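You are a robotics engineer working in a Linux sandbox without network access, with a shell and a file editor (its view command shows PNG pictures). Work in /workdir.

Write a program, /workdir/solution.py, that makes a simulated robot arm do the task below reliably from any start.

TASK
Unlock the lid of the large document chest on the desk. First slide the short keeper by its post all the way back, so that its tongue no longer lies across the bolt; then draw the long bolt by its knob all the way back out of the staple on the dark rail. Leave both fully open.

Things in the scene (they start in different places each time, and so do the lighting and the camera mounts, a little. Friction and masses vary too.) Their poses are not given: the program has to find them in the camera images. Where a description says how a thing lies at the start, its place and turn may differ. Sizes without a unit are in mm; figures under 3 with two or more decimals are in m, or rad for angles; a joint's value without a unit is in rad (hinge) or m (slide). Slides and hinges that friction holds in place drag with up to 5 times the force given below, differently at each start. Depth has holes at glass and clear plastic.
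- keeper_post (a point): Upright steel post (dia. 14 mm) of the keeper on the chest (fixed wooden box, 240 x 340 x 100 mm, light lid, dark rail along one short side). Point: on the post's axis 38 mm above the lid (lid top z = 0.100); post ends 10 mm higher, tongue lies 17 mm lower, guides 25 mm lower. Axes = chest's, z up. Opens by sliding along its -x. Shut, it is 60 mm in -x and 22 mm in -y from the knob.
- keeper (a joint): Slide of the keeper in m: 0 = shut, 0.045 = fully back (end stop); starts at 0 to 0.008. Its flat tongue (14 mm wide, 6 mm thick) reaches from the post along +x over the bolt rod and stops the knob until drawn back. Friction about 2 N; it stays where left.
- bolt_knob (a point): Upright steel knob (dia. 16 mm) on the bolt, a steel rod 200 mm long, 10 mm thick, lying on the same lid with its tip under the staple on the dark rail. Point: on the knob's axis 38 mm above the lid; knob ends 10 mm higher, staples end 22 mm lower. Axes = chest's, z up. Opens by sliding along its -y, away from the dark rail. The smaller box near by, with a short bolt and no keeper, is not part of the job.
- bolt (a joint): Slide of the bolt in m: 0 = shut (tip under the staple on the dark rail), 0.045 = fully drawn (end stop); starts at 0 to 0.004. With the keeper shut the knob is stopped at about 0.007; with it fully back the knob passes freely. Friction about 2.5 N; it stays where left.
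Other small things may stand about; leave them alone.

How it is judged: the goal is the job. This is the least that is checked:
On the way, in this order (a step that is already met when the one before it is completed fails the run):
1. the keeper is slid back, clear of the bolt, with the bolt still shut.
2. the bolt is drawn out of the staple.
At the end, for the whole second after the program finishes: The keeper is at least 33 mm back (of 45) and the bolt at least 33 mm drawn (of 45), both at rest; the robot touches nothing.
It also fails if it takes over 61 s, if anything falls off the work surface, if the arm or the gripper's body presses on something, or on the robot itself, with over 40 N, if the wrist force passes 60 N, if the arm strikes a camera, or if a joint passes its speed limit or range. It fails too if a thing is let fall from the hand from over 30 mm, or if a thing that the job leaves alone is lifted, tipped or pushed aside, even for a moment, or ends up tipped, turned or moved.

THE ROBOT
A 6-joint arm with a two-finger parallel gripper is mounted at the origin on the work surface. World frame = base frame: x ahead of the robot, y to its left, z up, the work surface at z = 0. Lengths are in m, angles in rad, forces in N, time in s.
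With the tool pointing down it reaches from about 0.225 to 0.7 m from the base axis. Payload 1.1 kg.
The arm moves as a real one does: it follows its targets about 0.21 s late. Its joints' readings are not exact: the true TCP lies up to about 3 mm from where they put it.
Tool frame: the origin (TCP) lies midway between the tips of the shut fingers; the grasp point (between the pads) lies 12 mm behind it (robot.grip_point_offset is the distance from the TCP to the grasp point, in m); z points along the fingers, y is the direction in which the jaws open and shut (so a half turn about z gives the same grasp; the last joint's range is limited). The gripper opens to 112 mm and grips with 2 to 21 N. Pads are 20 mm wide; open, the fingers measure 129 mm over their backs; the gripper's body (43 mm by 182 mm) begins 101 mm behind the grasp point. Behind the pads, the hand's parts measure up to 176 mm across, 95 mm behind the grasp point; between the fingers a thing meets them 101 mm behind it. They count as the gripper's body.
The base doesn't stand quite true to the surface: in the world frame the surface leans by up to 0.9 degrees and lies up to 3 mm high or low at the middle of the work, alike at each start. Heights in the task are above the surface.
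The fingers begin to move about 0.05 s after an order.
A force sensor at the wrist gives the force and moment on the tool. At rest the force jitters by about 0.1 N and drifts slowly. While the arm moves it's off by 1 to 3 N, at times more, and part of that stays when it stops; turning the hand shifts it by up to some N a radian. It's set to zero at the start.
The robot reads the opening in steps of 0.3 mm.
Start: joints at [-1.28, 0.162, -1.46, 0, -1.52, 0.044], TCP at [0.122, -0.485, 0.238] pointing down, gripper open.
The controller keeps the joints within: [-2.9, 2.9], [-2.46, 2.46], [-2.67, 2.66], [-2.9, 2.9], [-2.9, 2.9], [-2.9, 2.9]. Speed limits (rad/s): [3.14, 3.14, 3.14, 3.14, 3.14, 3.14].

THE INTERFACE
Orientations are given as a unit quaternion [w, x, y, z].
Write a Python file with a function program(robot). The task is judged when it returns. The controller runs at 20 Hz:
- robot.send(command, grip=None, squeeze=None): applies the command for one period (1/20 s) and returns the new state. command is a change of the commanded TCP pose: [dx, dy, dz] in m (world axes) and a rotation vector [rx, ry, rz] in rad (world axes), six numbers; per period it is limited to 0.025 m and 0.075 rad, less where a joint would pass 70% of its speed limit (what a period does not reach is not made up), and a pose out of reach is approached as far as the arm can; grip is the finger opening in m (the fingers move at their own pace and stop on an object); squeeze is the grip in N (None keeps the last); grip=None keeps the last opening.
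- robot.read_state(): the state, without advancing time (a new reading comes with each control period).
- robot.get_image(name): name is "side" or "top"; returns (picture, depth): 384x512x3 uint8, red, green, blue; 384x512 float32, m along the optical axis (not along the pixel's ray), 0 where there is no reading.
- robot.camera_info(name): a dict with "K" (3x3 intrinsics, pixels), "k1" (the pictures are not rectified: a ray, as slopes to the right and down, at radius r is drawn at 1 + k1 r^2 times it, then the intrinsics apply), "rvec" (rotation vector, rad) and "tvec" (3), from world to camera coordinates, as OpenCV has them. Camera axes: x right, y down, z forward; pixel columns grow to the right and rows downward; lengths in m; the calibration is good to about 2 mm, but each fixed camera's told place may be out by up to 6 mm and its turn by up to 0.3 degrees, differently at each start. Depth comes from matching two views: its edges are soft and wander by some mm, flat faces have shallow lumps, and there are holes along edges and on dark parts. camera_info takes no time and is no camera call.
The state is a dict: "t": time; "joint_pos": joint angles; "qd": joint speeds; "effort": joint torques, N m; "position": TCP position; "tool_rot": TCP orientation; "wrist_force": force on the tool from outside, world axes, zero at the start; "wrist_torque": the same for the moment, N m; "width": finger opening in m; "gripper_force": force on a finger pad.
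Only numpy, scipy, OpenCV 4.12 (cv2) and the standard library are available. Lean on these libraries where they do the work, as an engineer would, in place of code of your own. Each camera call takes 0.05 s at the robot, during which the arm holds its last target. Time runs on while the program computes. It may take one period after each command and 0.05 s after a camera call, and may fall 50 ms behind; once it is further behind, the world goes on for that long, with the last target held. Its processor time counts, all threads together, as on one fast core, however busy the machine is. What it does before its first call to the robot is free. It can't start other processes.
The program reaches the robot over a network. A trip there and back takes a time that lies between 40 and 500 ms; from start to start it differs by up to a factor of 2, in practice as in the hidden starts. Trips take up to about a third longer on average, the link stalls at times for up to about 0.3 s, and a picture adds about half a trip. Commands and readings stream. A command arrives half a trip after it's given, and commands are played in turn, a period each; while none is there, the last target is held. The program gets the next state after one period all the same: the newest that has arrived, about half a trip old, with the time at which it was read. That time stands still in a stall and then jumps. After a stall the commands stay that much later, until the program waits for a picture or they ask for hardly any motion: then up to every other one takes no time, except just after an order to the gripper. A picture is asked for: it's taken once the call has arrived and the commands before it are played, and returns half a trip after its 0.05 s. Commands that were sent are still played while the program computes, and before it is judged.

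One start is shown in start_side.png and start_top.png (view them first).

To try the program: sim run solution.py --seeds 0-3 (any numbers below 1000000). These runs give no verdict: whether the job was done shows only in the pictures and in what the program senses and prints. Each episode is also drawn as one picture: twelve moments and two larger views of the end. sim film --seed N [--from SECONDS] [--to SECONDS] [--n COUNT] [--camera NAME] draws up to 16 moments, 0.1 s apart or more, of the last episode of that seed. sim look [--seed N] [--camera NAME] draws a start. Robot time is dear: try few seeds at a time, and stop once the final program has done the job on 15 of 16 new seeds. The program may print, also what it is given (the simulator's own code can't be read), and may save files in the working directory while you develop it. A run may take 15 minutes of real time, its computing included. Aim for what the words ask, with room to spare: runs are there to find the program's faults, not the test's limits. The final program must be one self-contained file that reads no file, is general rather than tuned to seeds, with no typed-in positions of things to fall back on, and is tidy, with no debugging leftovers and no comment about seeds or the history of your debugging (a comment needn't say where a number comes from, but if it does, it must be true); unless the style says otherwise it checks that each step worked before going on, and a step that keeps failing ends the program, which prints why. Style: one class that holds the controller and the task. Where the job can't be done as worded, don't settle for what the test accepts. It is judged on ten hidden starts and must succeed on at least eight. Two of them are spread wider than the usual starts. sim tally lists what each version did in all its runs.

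View /workdir/start_side.png

View /workdir/start_top.png

```bash
cd /workdir; ls -la; sim --help; sim run --help; sim look --help; sim film --help; python -V; nproc
```

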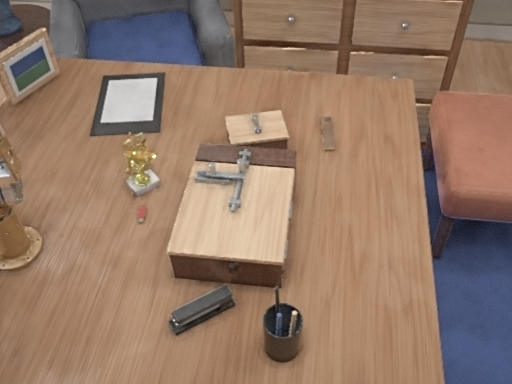

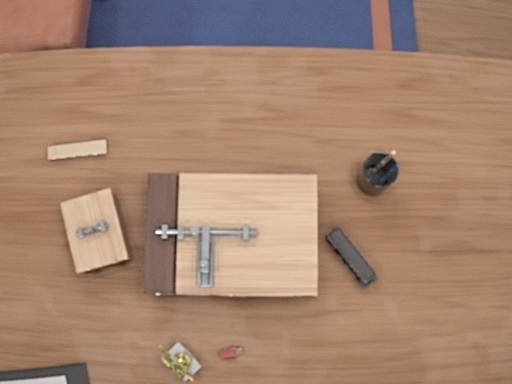

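```text
total 488
drwxr-xr-x  3 agent agent   4096 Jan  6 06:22 .
drwxr-xr-x 23 root  root    4096 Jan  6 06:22 ..
drwxr-xr-x  2 agent agent   4096 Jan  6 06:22 pics
-rw-r--r--  1 agent agent 245573 Jan  1  1970 start_side.png
-rw-r--r--  1 agent agent 238117 Jan  1  1970 start_top.png
usage: sim [-h] {run,look,film,tally} ...

positional arguments:
  {run,look,film,tally}

options:
  -h, --help            show this help message and exit
usage: sim run [-h] [--seeds SEEDS] [--film] program

positional arguments:
  program

options:
  -h, --help     show this help message and exit
  --seeds SEEDS
  --film
usage: sim look [-h] [--seed SEED] [--camera CAMERA]

options:
  -h, --help       show this help message and exit
  --seed SEED
  --camera CAMERA
usage: sim film [-h] [--seed SEED] [--from START] [--to STOP] [--n N]
                [--camera CAMERA]

options:
  -h, --help       show this help message and exit
  --seed SEED
  --from START
  --to STOP
  --n N
  --camera CAMERA
Python 3.13.15
4
```

```bash
cd /workdir; mkdir -p data; cat > cap.py <<'E'
import numpy as np, pickle, os, time
def program(robot):
    d={'s':robot.read_state()}
    for n in ('top','side'):
        d[n+'_info']=robot.camera_info(n)
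        d[n]=[robot.get_image(n) for _ in range(3)]
    print(robot.read_state(), d['top_info'], d['side_info'], robot.grip_point_offset, dir(robot))
    k=len(os.listdir('/workdir/data'))
    pickle.dump(d,open('/workdir/data/%d_%d.pkl'%(time.time()*1000,os.getpid()),'wb'))
E
time sim run cap.py --seeds 0-5; ls data pics
```

```text
seed 0: ran (3.32 s)
  peaks (forces smoothed over 0.04 s; joint_speed as a share of its limit): {'wrist_N': 0.46, 'joint_speed': 0.0}
  printed:
    {'t': 1.9333, 'joint_pos': array([-1.28256211,  0.16468403, -1.46647442,  0.00280687, -1.51720234,
            0.04394456]), 'qd': array([-1.17887793e-04,  2.91076171e-04,  1.80620524e-03, -4.19056853e-04,
           -1.59984843e-03,  1.51015873e-06]), 'effort': array([ 0.10280741, -9.77277081,  7.60854464, -0.36315782, -0.02804125,
            0.01286487]), 'position': array([ 0.12148645, -0.48378717,  0.23389913]), 'tool_rot': array([-0.00310529,  0.78793888, -0.61574256, -0.00194224]), 'wrist_force': array([0.31880161, 0.1686855 , 0.07506397]), 'wrist_torque': array([-0.0022885 , -0.00742734,  0.00045428]), 'gripper_force': 0.0, 'width': 0.111565} {'K': array([[617.06014773,   0.        , 255.87248484],
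           [  0.        , 617.06014773, 194.88573075],
           [  0.        ,   0.        ,   1.        ]]), 'k1': -0.3361742644214772, 'rvec': array([ 2.11787252, -2.13327184,  0.19698443]), 'tvec': array([0.07842835, 0.58025051, 1.1889003 ])} {'K': array([[547.43315685,   0.        , 257.99525995],
           [  0.        , 547.43315685, 195.63155477],
           [  0.        ,   0.        ,   1.        ]]), 'k1': -0.015336377793939848, 'rvec': array([ 2.35521982,  0.16856623, -0.07257478]), 'tvec': array([-0.56794958,  0.10446737,  1.24795684])} 0.0115 ['MotionError', '__class__', '__delattr__', '__dict__', '__dir__', '__doc__', '__eq__', '__format__', '__ge__', '__getattribute__', '__getstate__', '__gt__', '__hash__', '__init__', '__init_subclass__', '__le__', '__lt__', '__module__', '__ne__', '__new__', '__reduce__', '__reduce_ex__', '__repr__', '__setattr__', '__sizeof__', '__str__', '__subclasshook__', '__weakref__', 'camera_info', 'get_image', 'grip_point_offset', 'read_state', 'send']
seed 1: ran (2.78 s)
  peaks (forces smoothed over 0.04 s; joint_speed as a share of its limit): {'wrist_N': 0.46, 'joint_speed': 0.0}
  printed:
    {'t': 1.4167, 'joint_pos': array([-1.28256445,  0.16470311, -1.46648912,  0.00280937, -1.5172094 ,
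            0.04394746]), 'qd': array([-0.00100112, -0.00045862,  0.00338741, -0.00030064, -0.00056121,
            0.00068413]), 'effort': array([ 0.02445788, -9.83661973,  7.67654248, -0.42112739, -0.07177548,
            0.02728149]), 'position': array([ 0.12148421, -0.48378094,  0.23388315]), 'tool_rot': array([-0.00311815,  0.78793716, -0.61574465, -0.00195814]), 'wrist_force': array([0.22195664, 0.21499676, 0.25512685]), 'wrist_torque': array([-0.00800883,  0.00113262, -0.00018386]), 'gripper_force': 0.0, 'width': 0.111565} {'K': array([[617.06014773,   0.        , 255.87248484],
           [  0.        , 617.06014773, 194.88573075],
           [  0.        ,   0.        ,   1.        ]]), 'k1': -0.3361742644214772, 'rvec': array([ 2.0719576 , -2.16280846,  0.19723216]), 'tvec': array([0.1142077 , 0.57320203, 1.20791792])} {'K': array([[547.43315685,   0.        , 257.99525995],
           [  0.        , 547.43315685, 195.63155477],
           [  0.        ,   0.        ,   1.        ]]), 'k1': -0.015336377793939848, 'rvec': array([ 2.37015213,  0.1266611 , -0.09084242]), 'tvec': array([-0.56367501,  0.13098798,  1.25028142])} 0.0115 ['MotionError', '__class__', '__delattr__', '__dict__', '__dir__', '__doc__', '__eq__', '__format__', '__ge__', '__getattribute__', '__getstate__', '__gt__', '__hash__', '__init__', '__init_subclass__', '__le__', '__lt__', '__module__', '__ne__', '__new__', '__reduce__', '__reduce_ex__', '__repr__', '__setattr__', '__sizeof__', '__str__', '__subclasshook__', '__weakref__', 'camera_info', 'get_image', 'grip_point_offset', 'read_state', 'send']
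seed 2: ran (3.38 s)
  peaks (forces smoothed over 0.04 s; joint_speed as a share of its limit): {'wrist_N': 0.46, 'joint_speed': 0.0}
  printed:
    {'t': 1.9917, 'joint_pos': array([-1.2825572 ,  0.16469993, -1.46649036,  0.00282178, -1.5172051 ,
            0.04395019]), 'qd': array([-0.00133001,  0.00073028, -0.00074496,  0.00047559, -0.00016472,
            0.0004716 ]), 'effort': array([ 0.0812115 , -9.87837457,  7.74058857, -0.41134946,  0.07516129,
           -0.07141262]), 'position': array([ 0.12149169, -0.48377971,  0.23388374]), 'tool_rot': array([-0.00312138,  0.78793833, -0.61574315, -0.00195202]), 'wrist_force': array([-0.10637577, -0.18959772,  0.02172991]), 'wrist_torque': array([-0.00054212,  0.00368493, -0.0003701 ]), 'gripper_force': 0.0, 'width': 0.111565} {'K': array([[617.06014773,   0.        , 255.87248484],
           [  0.        , 617.06014773, 194.88573075],
           [  0.        ,   0.        ,   1.        ]]), 'k1': -0.3361742644214772, 'rvec': array([ 2.15251339, -2.11607853,  0.22711807]), 'tvec': array([0.06432764, 0.5856944 , 1.21579952])} {'K': array([[547.43315685,   0.        , 257.99525995],
           [  0.        , 547.43315685, 195.63155477],
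           [  0.        ,   0.        ,   1.        ]]), 'k1': -0.015336377793939848, 'rvec': array([ 2.39531223,  0.16076077, -0.05888268]), 'tvec': array([-0.58004018,  0.09556047,  1.25902397])} 0.0115 ['MotionError', '__class__', '__delattr__', '__dict__', '__dir__', '__doc__', '__eq__', '__format__', '__ge__', '__getattribute__', '__getstate__', '__gt__', '__hash__', '__init__', '__init_subclass__', '__le__', '__lt__', '__module__', '__ne__', '__new__', '__reduce__', '__reduce_ex__', '__repr__', '__setattr__', '__sizeof__', '__str__', '__subclasshook__', '__weakref__', 'camera_info', 'get_image', 'grip_point_offset', 'read_state', 'send']
seed 3: ran (3.43 s)
  peaks (forces smoothed over 0.04 s; joint_speed as a share of its limit): {'wrist_N': 0.46, 'joint_speed': 0.0}
  printed:
    {'t': 2.0167, 'joint_pos': array([-1.28255733,  0.16469638, -1.46648912,  0.00280779, -1.51720609,
            0.04394732]), 'qd': array([-4.35835901e-04, -1.16364096e-03,  8.37525771e-04, -7.66958575e-04,
            1.36006525e-04, -5.74552494e-05]), 'effort': array([ 0.03741483, -9.83798292,  7.67762163, -0.35230284, -0.00993315,
            0.04232743]), 'position': array([ 0.1214874 , -0.48378099,  0.23388655]), 'tool_rot': array([-0.00311459,  0.78793944, -0.61574176, -0.00195452]), 'wrist_force': array([ 0.05739489, -0.20967696, -0.21386493]), 'wrist_torque': array([-0.0012198 ,  0.00706453,  0.00570294]), 'gripper_force': 0.0, 'width': 0.111565} {'K': array([[617.06014773,   0.        , 255.87248484],
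           [  0.        , 617.06014773, 194.88573075],
           [  0.        ,   0.        ,   1.        ]]), 'k1': -0.3361742644214772, 'rvec': array([ 2.158919  , -2.11104264,  0.15758735]), 'tvec': array([0.08911531, 0.56217742, 1.22857834])} {'K': array([[547.43315685,   0.        , 257.99525995],
           [  0.        , 547.43315685, 195.63155477],
           [  0.        ,   0.        ,   1.        ]]), 'k1': -0.015336377793939848, 'rvec': array([ 2.36912536,  0.1638552 , -0.06867237]), 'tvec': array([-0.55547914,  0.10895132,  1.22934381])} 0.0115 ['MotionError', '__class__', '__delattr__', '__dict__', '__dir__', '__doc__', '__eq__', '__format__', '__ge__', '__getattribute__', '__getstate__', '__gt__', '__hash__', '__init__', '__init_subclass__', '__le__', '__lt__', '__module__', '__ne__', '__new__', '__reduce__', '__reduce_ex__', '__repr__', '__setattr__', '__sizeof__', '__str__', '__subclasshook__', '__weakref__', 'camera_info', 'get_image', 'grip_point_offset', 'read_state', 'send']
seed 4: ran (3.09 s)
  peaks (forces smoothed over 0.04 s; joint_speed as a share of its limit): {'wrist_N': 0.46, 'joint_speed': 0.0}
  printed:
    {'t': 1.7167, 'joint_pos': array([-1.28255719,  0.16469806, -1.46648554,  0.00281687, -1.51720237,
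            0.04394646]), 'qd': array([ 2.94809415e-05, -1.51118354e-03,  1.42597066e-03,  4.98232822e-04,
           -8.13230606e-04, -1.00419738e-04]), 'effort': array([ 0.0744124 , -9.90084802,  7.68947897, -0.43680114, -0.09392433,
            0.03692059]), 'position': array([ 0.1214909 , -0.48378249,  0.23388694]), 'tool_rot': array([-0.00311665,  0.78793959, -0.61574158, -0.00194961]), 'wrist_force': array([ 0.26211716, -0.16282417,  0.10424246]), 'wrist_torque': array([-0.00048302, -0.0126717 , -0.00422124]), 'gripper_force': 0.0, 'width': 0.111565} {'K': array([[617.06014773,   0.        , 255.87248484],
           [  0.        , 617.06014773, 194.88573075],
           [  0.        ,   0.        ,   1.        ]]), 'k1': -0.3361742644214772, 'rvec': array([ 2.21295864, -2.01482827,  0.19729841]), 'tvec': array([0.04024312, 0.58681581, 1.2091518 ])} {'K': array([[547.43315685,   0.        , 257.99525995],
           [  0.        , 547.43315685, 195.63155477],
           [  0.        ,   0.        ,   1.        ]]), 'k1': -0.015336377793939848, 'rvec': array([ 2.35576084,  0.22097044, -0.10059282]), 'tvec': array([-0.53786389,  0.09260621,  1.29954796])} 0.0115 ['MotionError', '__class__', '__delattr__', '__dict__', '__dir__', '__doc__', '__eq__', '__format__', '__ge__', '__getattribute__', '__getstate__', '__gt__', '__hash__', '__init__', '__init_subclass__', '__le__', '__lt__', '__module__', '__ne__', '__new__', '__reduce__', '__reduce_ex__', '__repr__', '__setattr__', '__sizeof__', '__str__', '__subclasshook__', '__weakref__', 'camera_info', 'get_image', 'grip_point_offset', 'read_state', 'send']
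seed 5: ran (3.52 s)
  peaks (forces smoothed over 0.04 s; joint_speed as a share of its limit): {'wrist_N': 0.46, 'joint_speed': 0.0}
  printed:
    {'t': 2.1167, 'joint_pos': array([-1.28255854,  0.16469201, -1.46648101,  0.00281375, -1.51720325,
            0.04395045]), 'qd': array([ 0.00126255,  0.00021334, -0.00066408, -0.00055012,  0.000234  ,
           -0.00083878]), 'effort': array([ 0.03907855, -9.79940782,  7.67148767, -0.353008  , -0.02361357,
            0.06533495]), 'position': array([ 0.12148961, -0.48378395,  0.23389204]), 'tool_rot': array([-0.00311257,  0.78793802, -0.61574362, -0.00194656]), 'wrist_force': array([-0.16853465, -0.42002246, -0.07481923]), 'wrist_torque': array([-0.0254482 ,  0.00283262, -0.00427287]), 'gripper_force': 0.0, 'width': 0.111565} {'K': array([[617.06014773,   0.        , 255.87248484],
           [  0.        , 617.06014773, 194.88573075],
           [  0.        ,   0.        ,   1.        ]]), 'k1': -0.3361742644214772, 'rvec': array([ 2.11917527, -2.15015258,  0.21019665]), 'tvec': array([0.08466489, 0.56977665, 1.20603671])} {'K': array([[547.43315685,   0.        , 257.99525995],
           [  0.        , 547.43315685, 195.63155477],
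           [  0.        ,   0.        ,   1.        ]]), 'k1': -0.015336377793939848, 'rvec': array([ 2.36070354,  0.12122181, -0.08502186]), 'tvec': array([-0.55351258,  0.14663223,  1.25022818])} 0.0115 ['MotionError', '__class__', '__delattr__', '__dict__', '__dir__', '__doc__', '__eq__', '__format__', '__ge__', '__getattribute__', '__getstate__', '__gt__', '__hash__', '__init__', '__init_subclass__', '__le__', '__lt__', '__module__', '__ne__', '__new__', '__reduce__', '__reduce_ex__', '__repr__', '__setattr__', '__sizeof__', '__str__', '__subclasshook__', '__weakref__', 'camera_info', 'get_image', 'grip_point_offset', 'read_state', 'send']
6 run
data:
1799216591760_892.pkl
1799216592324_893.pkl
1799216592615_889.pkl
1799216592627_890.pkl
1799216604170_2009.pkl
1799216605375_2012.pkl

pics:

real	0m26.738s
user	0m0.048s
sys	0m0.029s
```

```bash
cd /workdir; cat > v1.py <<'E'
import numpy as np, cv2, pickle, glob
fs=sorted(glob.glob('data/*.pkl'))
ims=[]
for f in fs:
    d=pickle.load(open(f,'rb'))
    ims.append(np.hstack([d['top'][0][0],d['side'][0][0]]))
    for n in('top','side'):
        R=cv2.Rodrigues(d[n+'_info']['rvec'])[0];print(n,-R.T@d[n+'_info']['tvec'])
cv2.imwrite('pics/all.png',np.vstack([np.hstack(ims[i:i+2]) for i in (0,2,4)])[...,::-1])
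def ortho(img,dep,info,z,c,half,res):
    g=np.arange(-half,half,res);X,Y=np.meshgrid(c[0]+g,c[1]-g)
    P=np.stack([X,Y,np.full_like(X,z)],-1).reshape(-1,3)
    uv=cv2.projectPoints(P,info['rvec'],info['tvec'],info['K'],np.array([info['k1'],0,0,0]))[0].reshape(len(g),len(g),2).astype('f')
    return cv2.remap(img,uv,None,cv2.INTER_CUBIC)
def cloud(dep,info):
    v,u=np.mgrid[:384,:512]
    r=cv2.undistortPointsIter(np.stack([u,v],-1).reshape(-1,1,2).astype('d'),info['K'],np.array([info['k1'],0,0,0]),None,None,(3,30,1e-9)).reshape(384,512,2)
    R=cv2.Rodrigues(info['rvec'])[0]
    return (np.dstack([r,np.ones((384,512))])*dep[...,None]-info['tvec'])@R
rows=[]
for f in fs[:4]:
    d=pickle.load(open(f,'rb'));row=[]
    for n in('top','side'):
        img,dep=d[n][0];P=cloud(dep,d[n+'_info'])
        m=(dep>0)&(P[...,2]>.112)&(P[...,2]<.15)&(P[...,0]>.25)&(P[...,0]<.7)&(abs(P[...,1])<.3)
        if n=='top':
            mm=(dep>0)&(abs(P[...,2]-.1)<.01)&(P[...,0]>.25)&(P[...,0]<.8)&(abs(P[...,1])<.3); c=np.median(P[mm],0)
        uv=cv2.projectPoints(c[None],d[n+'_info']['rvec'],d[n+'_info']['tvec'],d[n+'_info']['K'],np.array([d[n+'_info']['k1'],0,0,0]))[0].ravel().astype(int)
        h=cv2.applyColorMap(np.clip((P[...,2]-.09)/.065*255,0,255).astype('u1'),cv2.COLORMAP_TURBO);h[dep==0]=0
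        for a in(img[...,::-1].copy(),h):
            row.append(cv2.resize(cv2.getRectSubPix(a,(170,170),tuple(map(float,uv))),None,fx=3,fy=3,interpolation=cv2.INTER_NEAREST))
    rows.append(np.hstack(row))
cv2.imwrite('pics/z.png',np.vstack(rows[:3]))
E
python v1.py
```

View /workdir/pics/all.png

View /workdir/pics/z.png

```text
top [0.33646195 0.0868861  1.2961149 ]
side [ 0.67930771 -0.70051687  0.9725781 ]
top [0.36097515 0.08703475 1.30211812]
side [ 0.65916684 -0.69097268  0.95904614]
top [0.35378083 0.07634264 1.27488686]
side [ 0.6796133  -0.71482593  0.95813678]
top [0.34793799 0.10383416 1.30134625]
side [ 0.67577388 -0.69661557  0.99437226]
top [0.33754789 0.07377856 1.29947625]
side [ 0.69506884 -0.72767987  0.98694462]
top [0.34633581 0.09874154 1.28710517]
side [ 0.66238167 -0.70383545  0.97816863]
```

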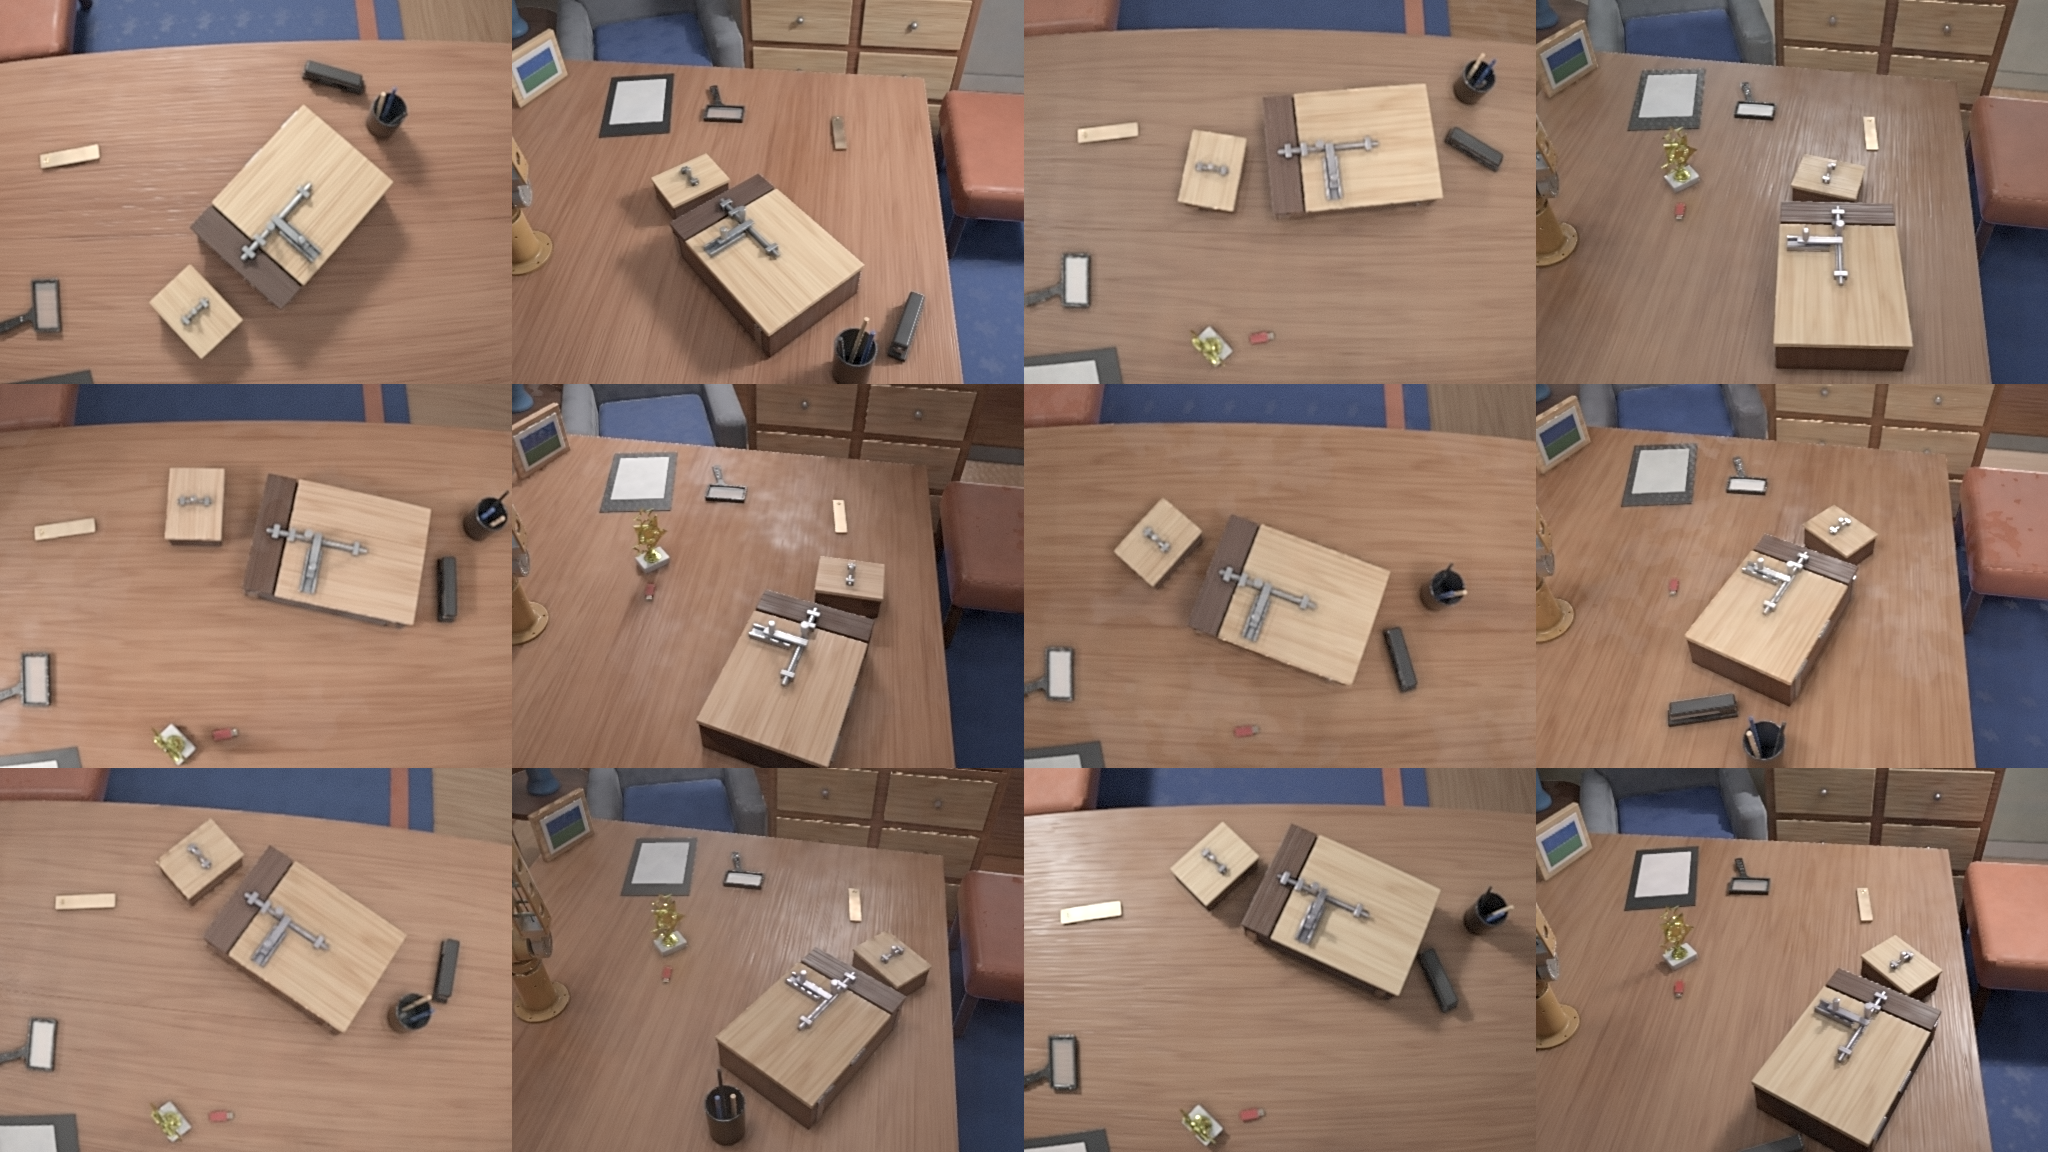

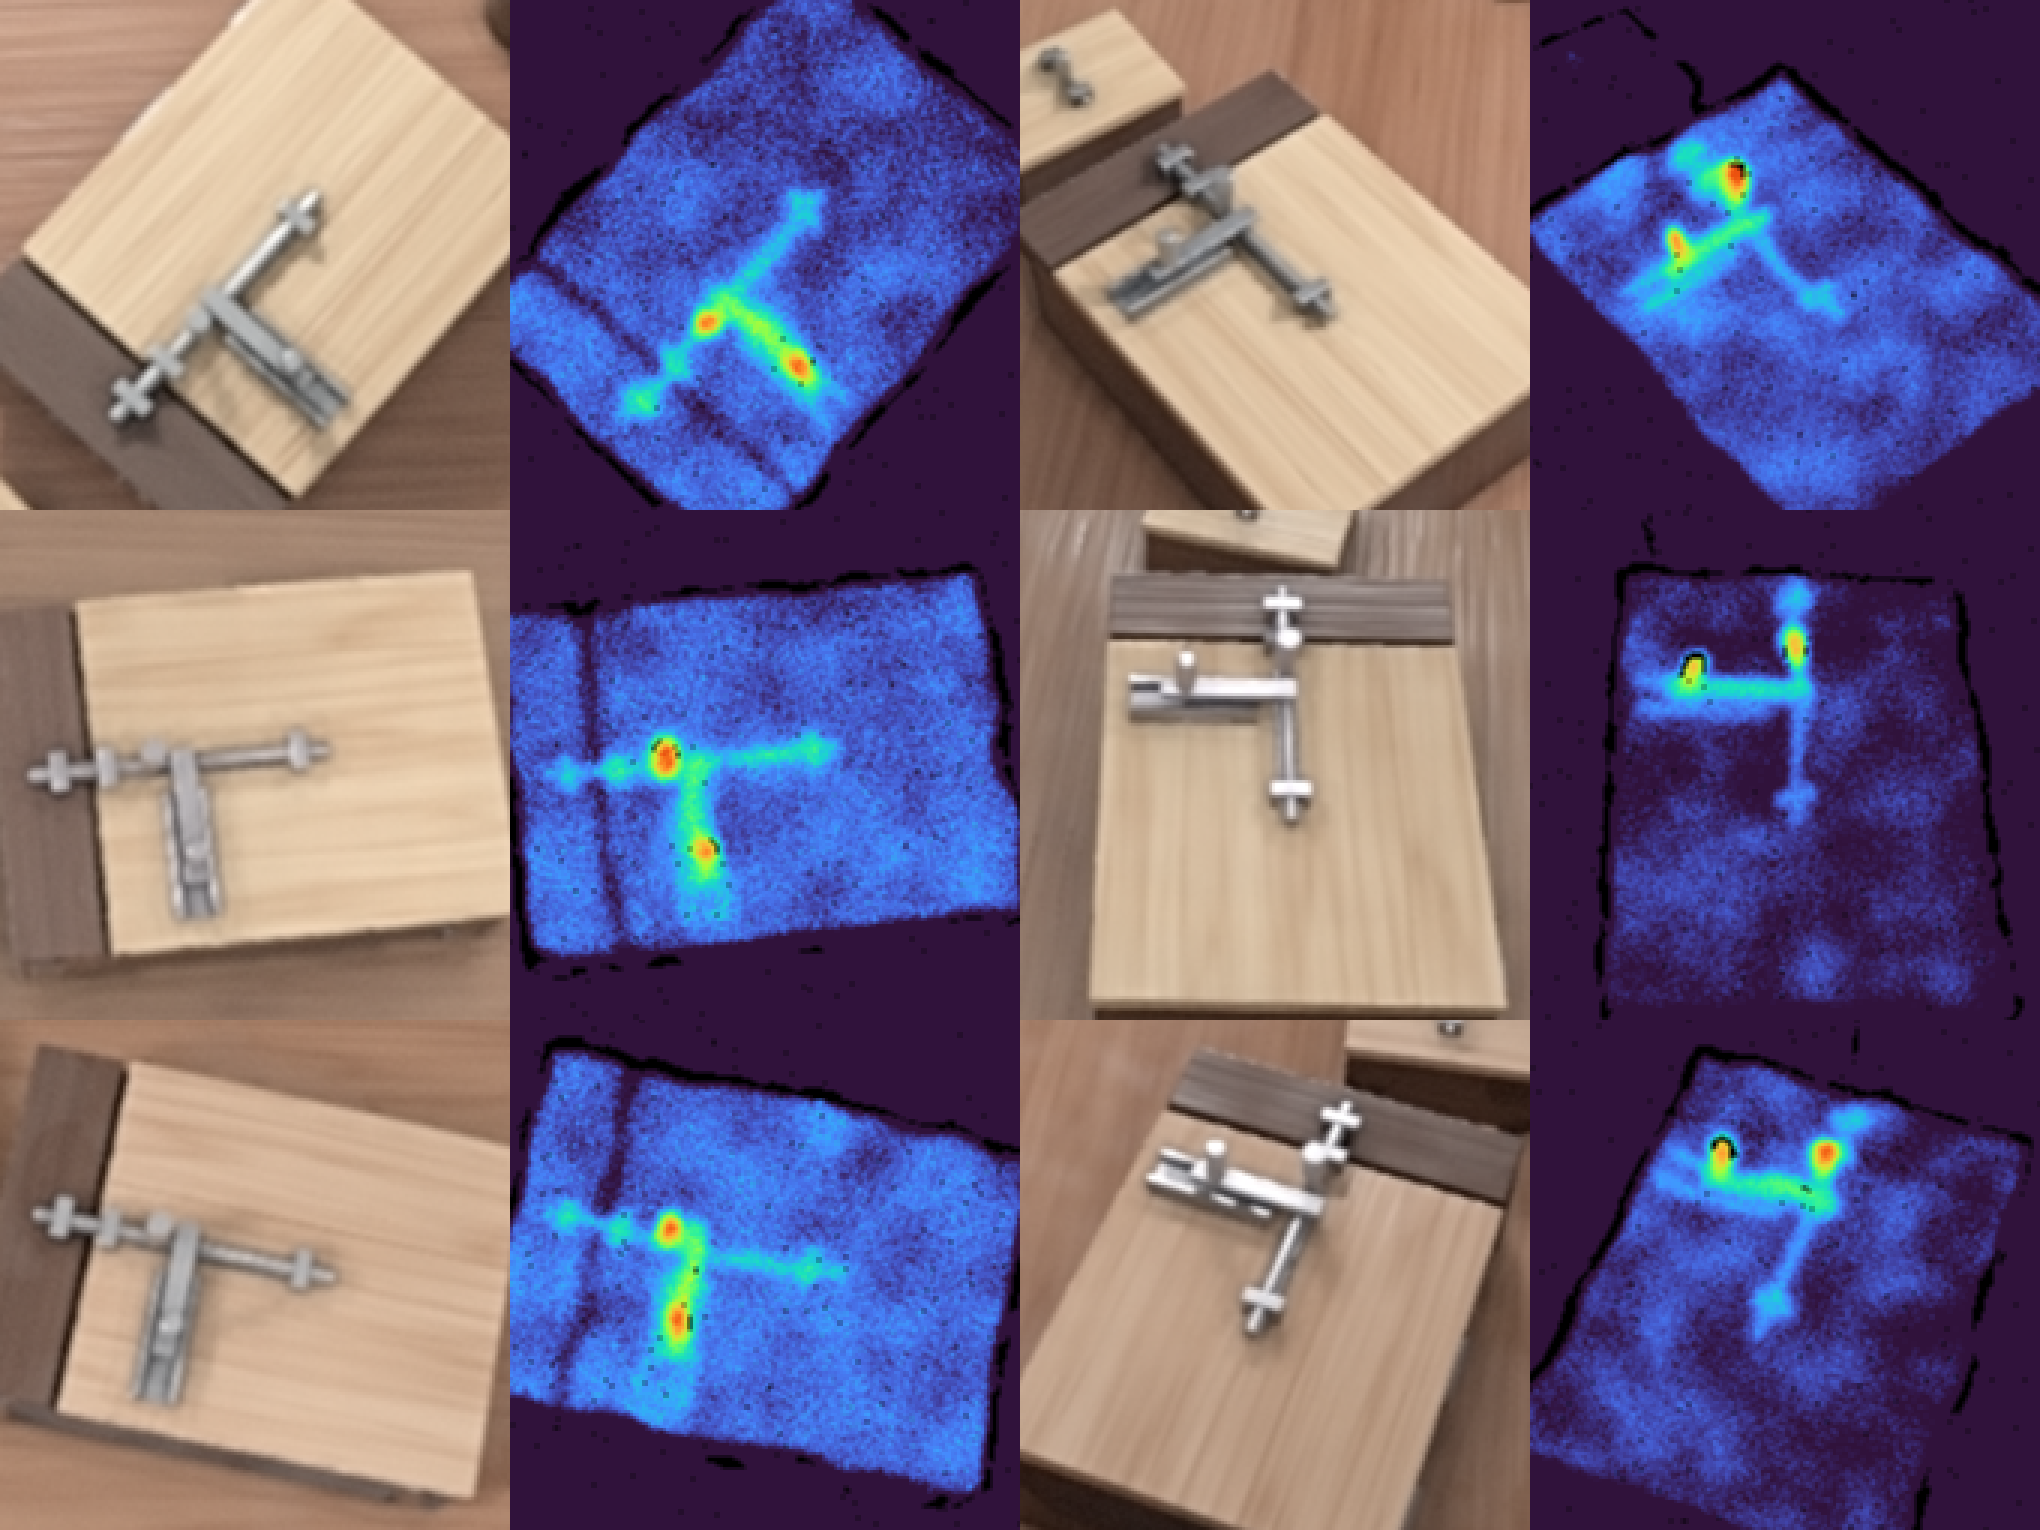

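```bash
cd /workdir; cat > v2.py <<'E'
import numpy as np, cv2, pickle, glob
from scipy import ndimage as ni
np.set_printoptions(precision=1,suppress=True,linewidth=160)
fs=sorted(glob.glob('data/*.pkl'))
def cloud(dep,info):
    v,u=np.mgrid[:384,:512]
    r=cv2.undistortPointsIter(np.stack([u,v],-1).reshape(-1,1,2).astype('d'),info['K'],np.array([info['k1'],0,0,0]),None,None,(3,30,1e-9)).reshape(384,512,2)
    R=cv2.Rodrigues(info['rvec'])[0]
    return (np.dstack([r,np.ones((384,512))])*dep[...,None]-info['tvec'])@R
rows=[]
for f in fs:
    d=pickle.load(open(f,'rb'));row=[]
    for n in('top','side'):
        info=d[n+'_info']
        D=np.array([x[1] for x in d[n]]);img=np.mean([x[0] for x in d[n]],0).astype('u1')
        ok=(D>0).all(0)
        dep=D.sum(0)/np.maximum((D>0).sum(0),1);P=cloud(dep,info)
        m=(dep>0)&(abs(P[...,2]-.1)<.016)&(np.hypot(P[...,0],P[...,1])<.95)
        m=ni.binary_opening(m,iterations=3);l,k=ni.label(m);m=l==np.bincount(l.ravel())[1:].argmax()+1
        df=(D[0]-D[1]);
        Q=P[m];c,sz,a=cv2.minAreaRect(Q[:,:2].astype('f')*1000);c=np.array(c)/1000
        a=np.radians(a if sz[0]<sz[1] else a+90)
        ey=np.array([-np.sin(a),np.cos(a)]);y=(Q[:,:2]-c)@ey;g=img[m].mean(1)
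        if g[y>.13].mean()>g[y<-.13].mean():a+=np.pi
        ex=np.array([np.cos(a),np.sin(a)]);ey=np.array([-ex[1],ex[0]])
        co=np.linalg.lstsq(np.c_[Q[:,:2]-c,np.ones(len(Q))],Q[:,2],rcond=None)[0]
        z=np.median(Q[:,2])
        L=np.dstack([(P[...,:2]-c)@ex,(P[...,:2]-c)@ey,P[...,2]-z])
        hi=(dep>0)&(abs(L[...,0])<.11)&(abs(L[...,1])<.16)&(L[...,2]>.032)
        l,k=ni.label(hi);bl=[(int((l==i).sum()),L[l==i].mean(0)*1000,L[l==i][:,2].max().round(3)) for i in range(1,k+1) if (l==i).sum()>4]
        print(n,c*1000,np.array(sz),'yaw %.1f z %.1f'%((np.degrees(a)+180)%360-180,z*1000),np.degrees(co[:2]),'fr noise %.1f %.1f'%(df[ok&m].std()*1000,ni.uniform_filter(df*ok,7)[ok&m].std()*1000),bl)
        X,Y=np.meshgrid(np.arange(-.14,.14,.0008),np.arange(.19,-.19,-.0008))
        W=np.dstack([c+X[...,None]*ex+Y[...,None]*ey,np.full_like(X,z+.01)]).reshape(-1,3)
        uv=cv2.projectPoints(W,info['rvec'],info['tvec'],info['K'],np.array([info['k1'],0,0,0]))[0].reshape(*X.shape,2).astype('f')
        row.append(cv2.remap(img,uv,None,cv2.INTER_CUBIC))
    rows.append(np.vstack(row))
cv2.imwrite('pics/z.png',np.hstack(rows)[...,::-1])
E
python v2.py
```

View /workdir/pics/z.png

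```text
top [550.2  18.4] [243.5 339. ] yaw 44.6 z 95.9 [-0.9  0.4] fr noise 4.1 2.0 [(30, array([-1.8, 68.8, 37.8]), np.float64(0.044)), (44, array([-63.4,  48.9,  37.3]), np.float64(0.044))]
side [552.2   8.5] [244.6 352.1] yaw 45.3 z 95.9 [-0.9  0.3] fr noise 3.8 2.1 [(50, array([ 2.1, 66.5, 39.9]), np.float64(0.047)), (28, array([-60.8,  45.4,  36.1]), np.float64(0.042))]
top [656.9 -44.5] [245.6 343.6] yaw 7.4 z 97.8 [-0.7  0.1] fr noise 4.1 1.8 [(52, array([-2.6, 70.9, 38.3]), np.float64(0.047)), (25, array([-65.8,  52.2,  35.9]), np.float64(0.04))]
side [656.5 -36.2] [242.1 351.6] yaw 6.9 z 91.1 [-0.9  0.3] fr noise 3.7 2.1 [(38, array([-0.9, 68.2, 37.6]), np.float64(0.044)), (34, array([-69. ,  50.6,  36.5]), np.float64(0.043))]
top [637.1 -92.4] [342.4 247.6] yaw -13.3 z 98.2 [-0.4  0.2] fr noise 3.9 1.7 [(28, array([-1.4, 66. , 37. ]), np.float64(0.043)), (46, array([-60.7,  48.6,  37.5]), np.float64(0.045))]
side [630.4 -88.6] [351.5 245.4] yaw -12.3 z 92.7 [-1.  1.] fr noise 3.5 1.9 [(51, array([-63.5,  50.9,  37.5]), np.float64(0.044)), (59, array([ 0.1, 69.1, 40. ]), np.float64(0.048))]
top [540.   56.7] [345.3 244. ] yaw -18.4 z 97.7 [-0.5  0.3] fr noise 3.9 1.6 [(43, array([ 3.4, 66.8, 38. ]), np.float64(0.045)), (38, array([-63.8,  46.8,  37.1]), np.float64(0.043))]
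side [536.2  61.7] [352.6 249. ] yaw -18.8 z 96.7 [-0.3  0.6] fr noise 4.1 2.2 [(34, array([-64.1,  48.5,  36.9]), np.float64(0.043)), (41, array([-1.2, 66.3, 38.6]), np.float64(0.046))]
top [640.1   1.3] [340.8 243.7] yaw -28.4 z 92.9 [-0.5  0.3] fr noise 4.0 1.9 [(28, array([ 2.9, 70.9, 36.9]), np.float64(0.043)), (24, array([-68. ,  52.6,  36.2]), np.float64(0.04))]
side [641.3   1.9] [354.8 249.2] yaw -28.7 z 97.4 [-0.9  0.9] fr noise 4.2 2.4 [(43, array([-68.2,  48.1,  37.8]), np.float64(0.045)), (33, array([ 0.8, 67.3, 37.6]), np.float64(0.043))]
top [681.4 -52.4] [341.  246.5] yaw -24.9 z 92.4 [-0.5  0.4] fr noise 3.9 1.7 [(38, array([ 0.2, 65.1, 37.4]), np.float64(0.045)), (18, array([-63.1,  47.7,  35.8]), np.float64(0.04))]
side [679.  -48.3] [356.4 250. ] yaw -25.3 z 97.6 [-0.5  0.8] fr noise 3.7 2.0 [(40, array([-63.3,  48.1,  36.5]), np.float64(0.043)), (46, array([ 0.6, 63.8, 38.4]), np.float64(0.045))]
```

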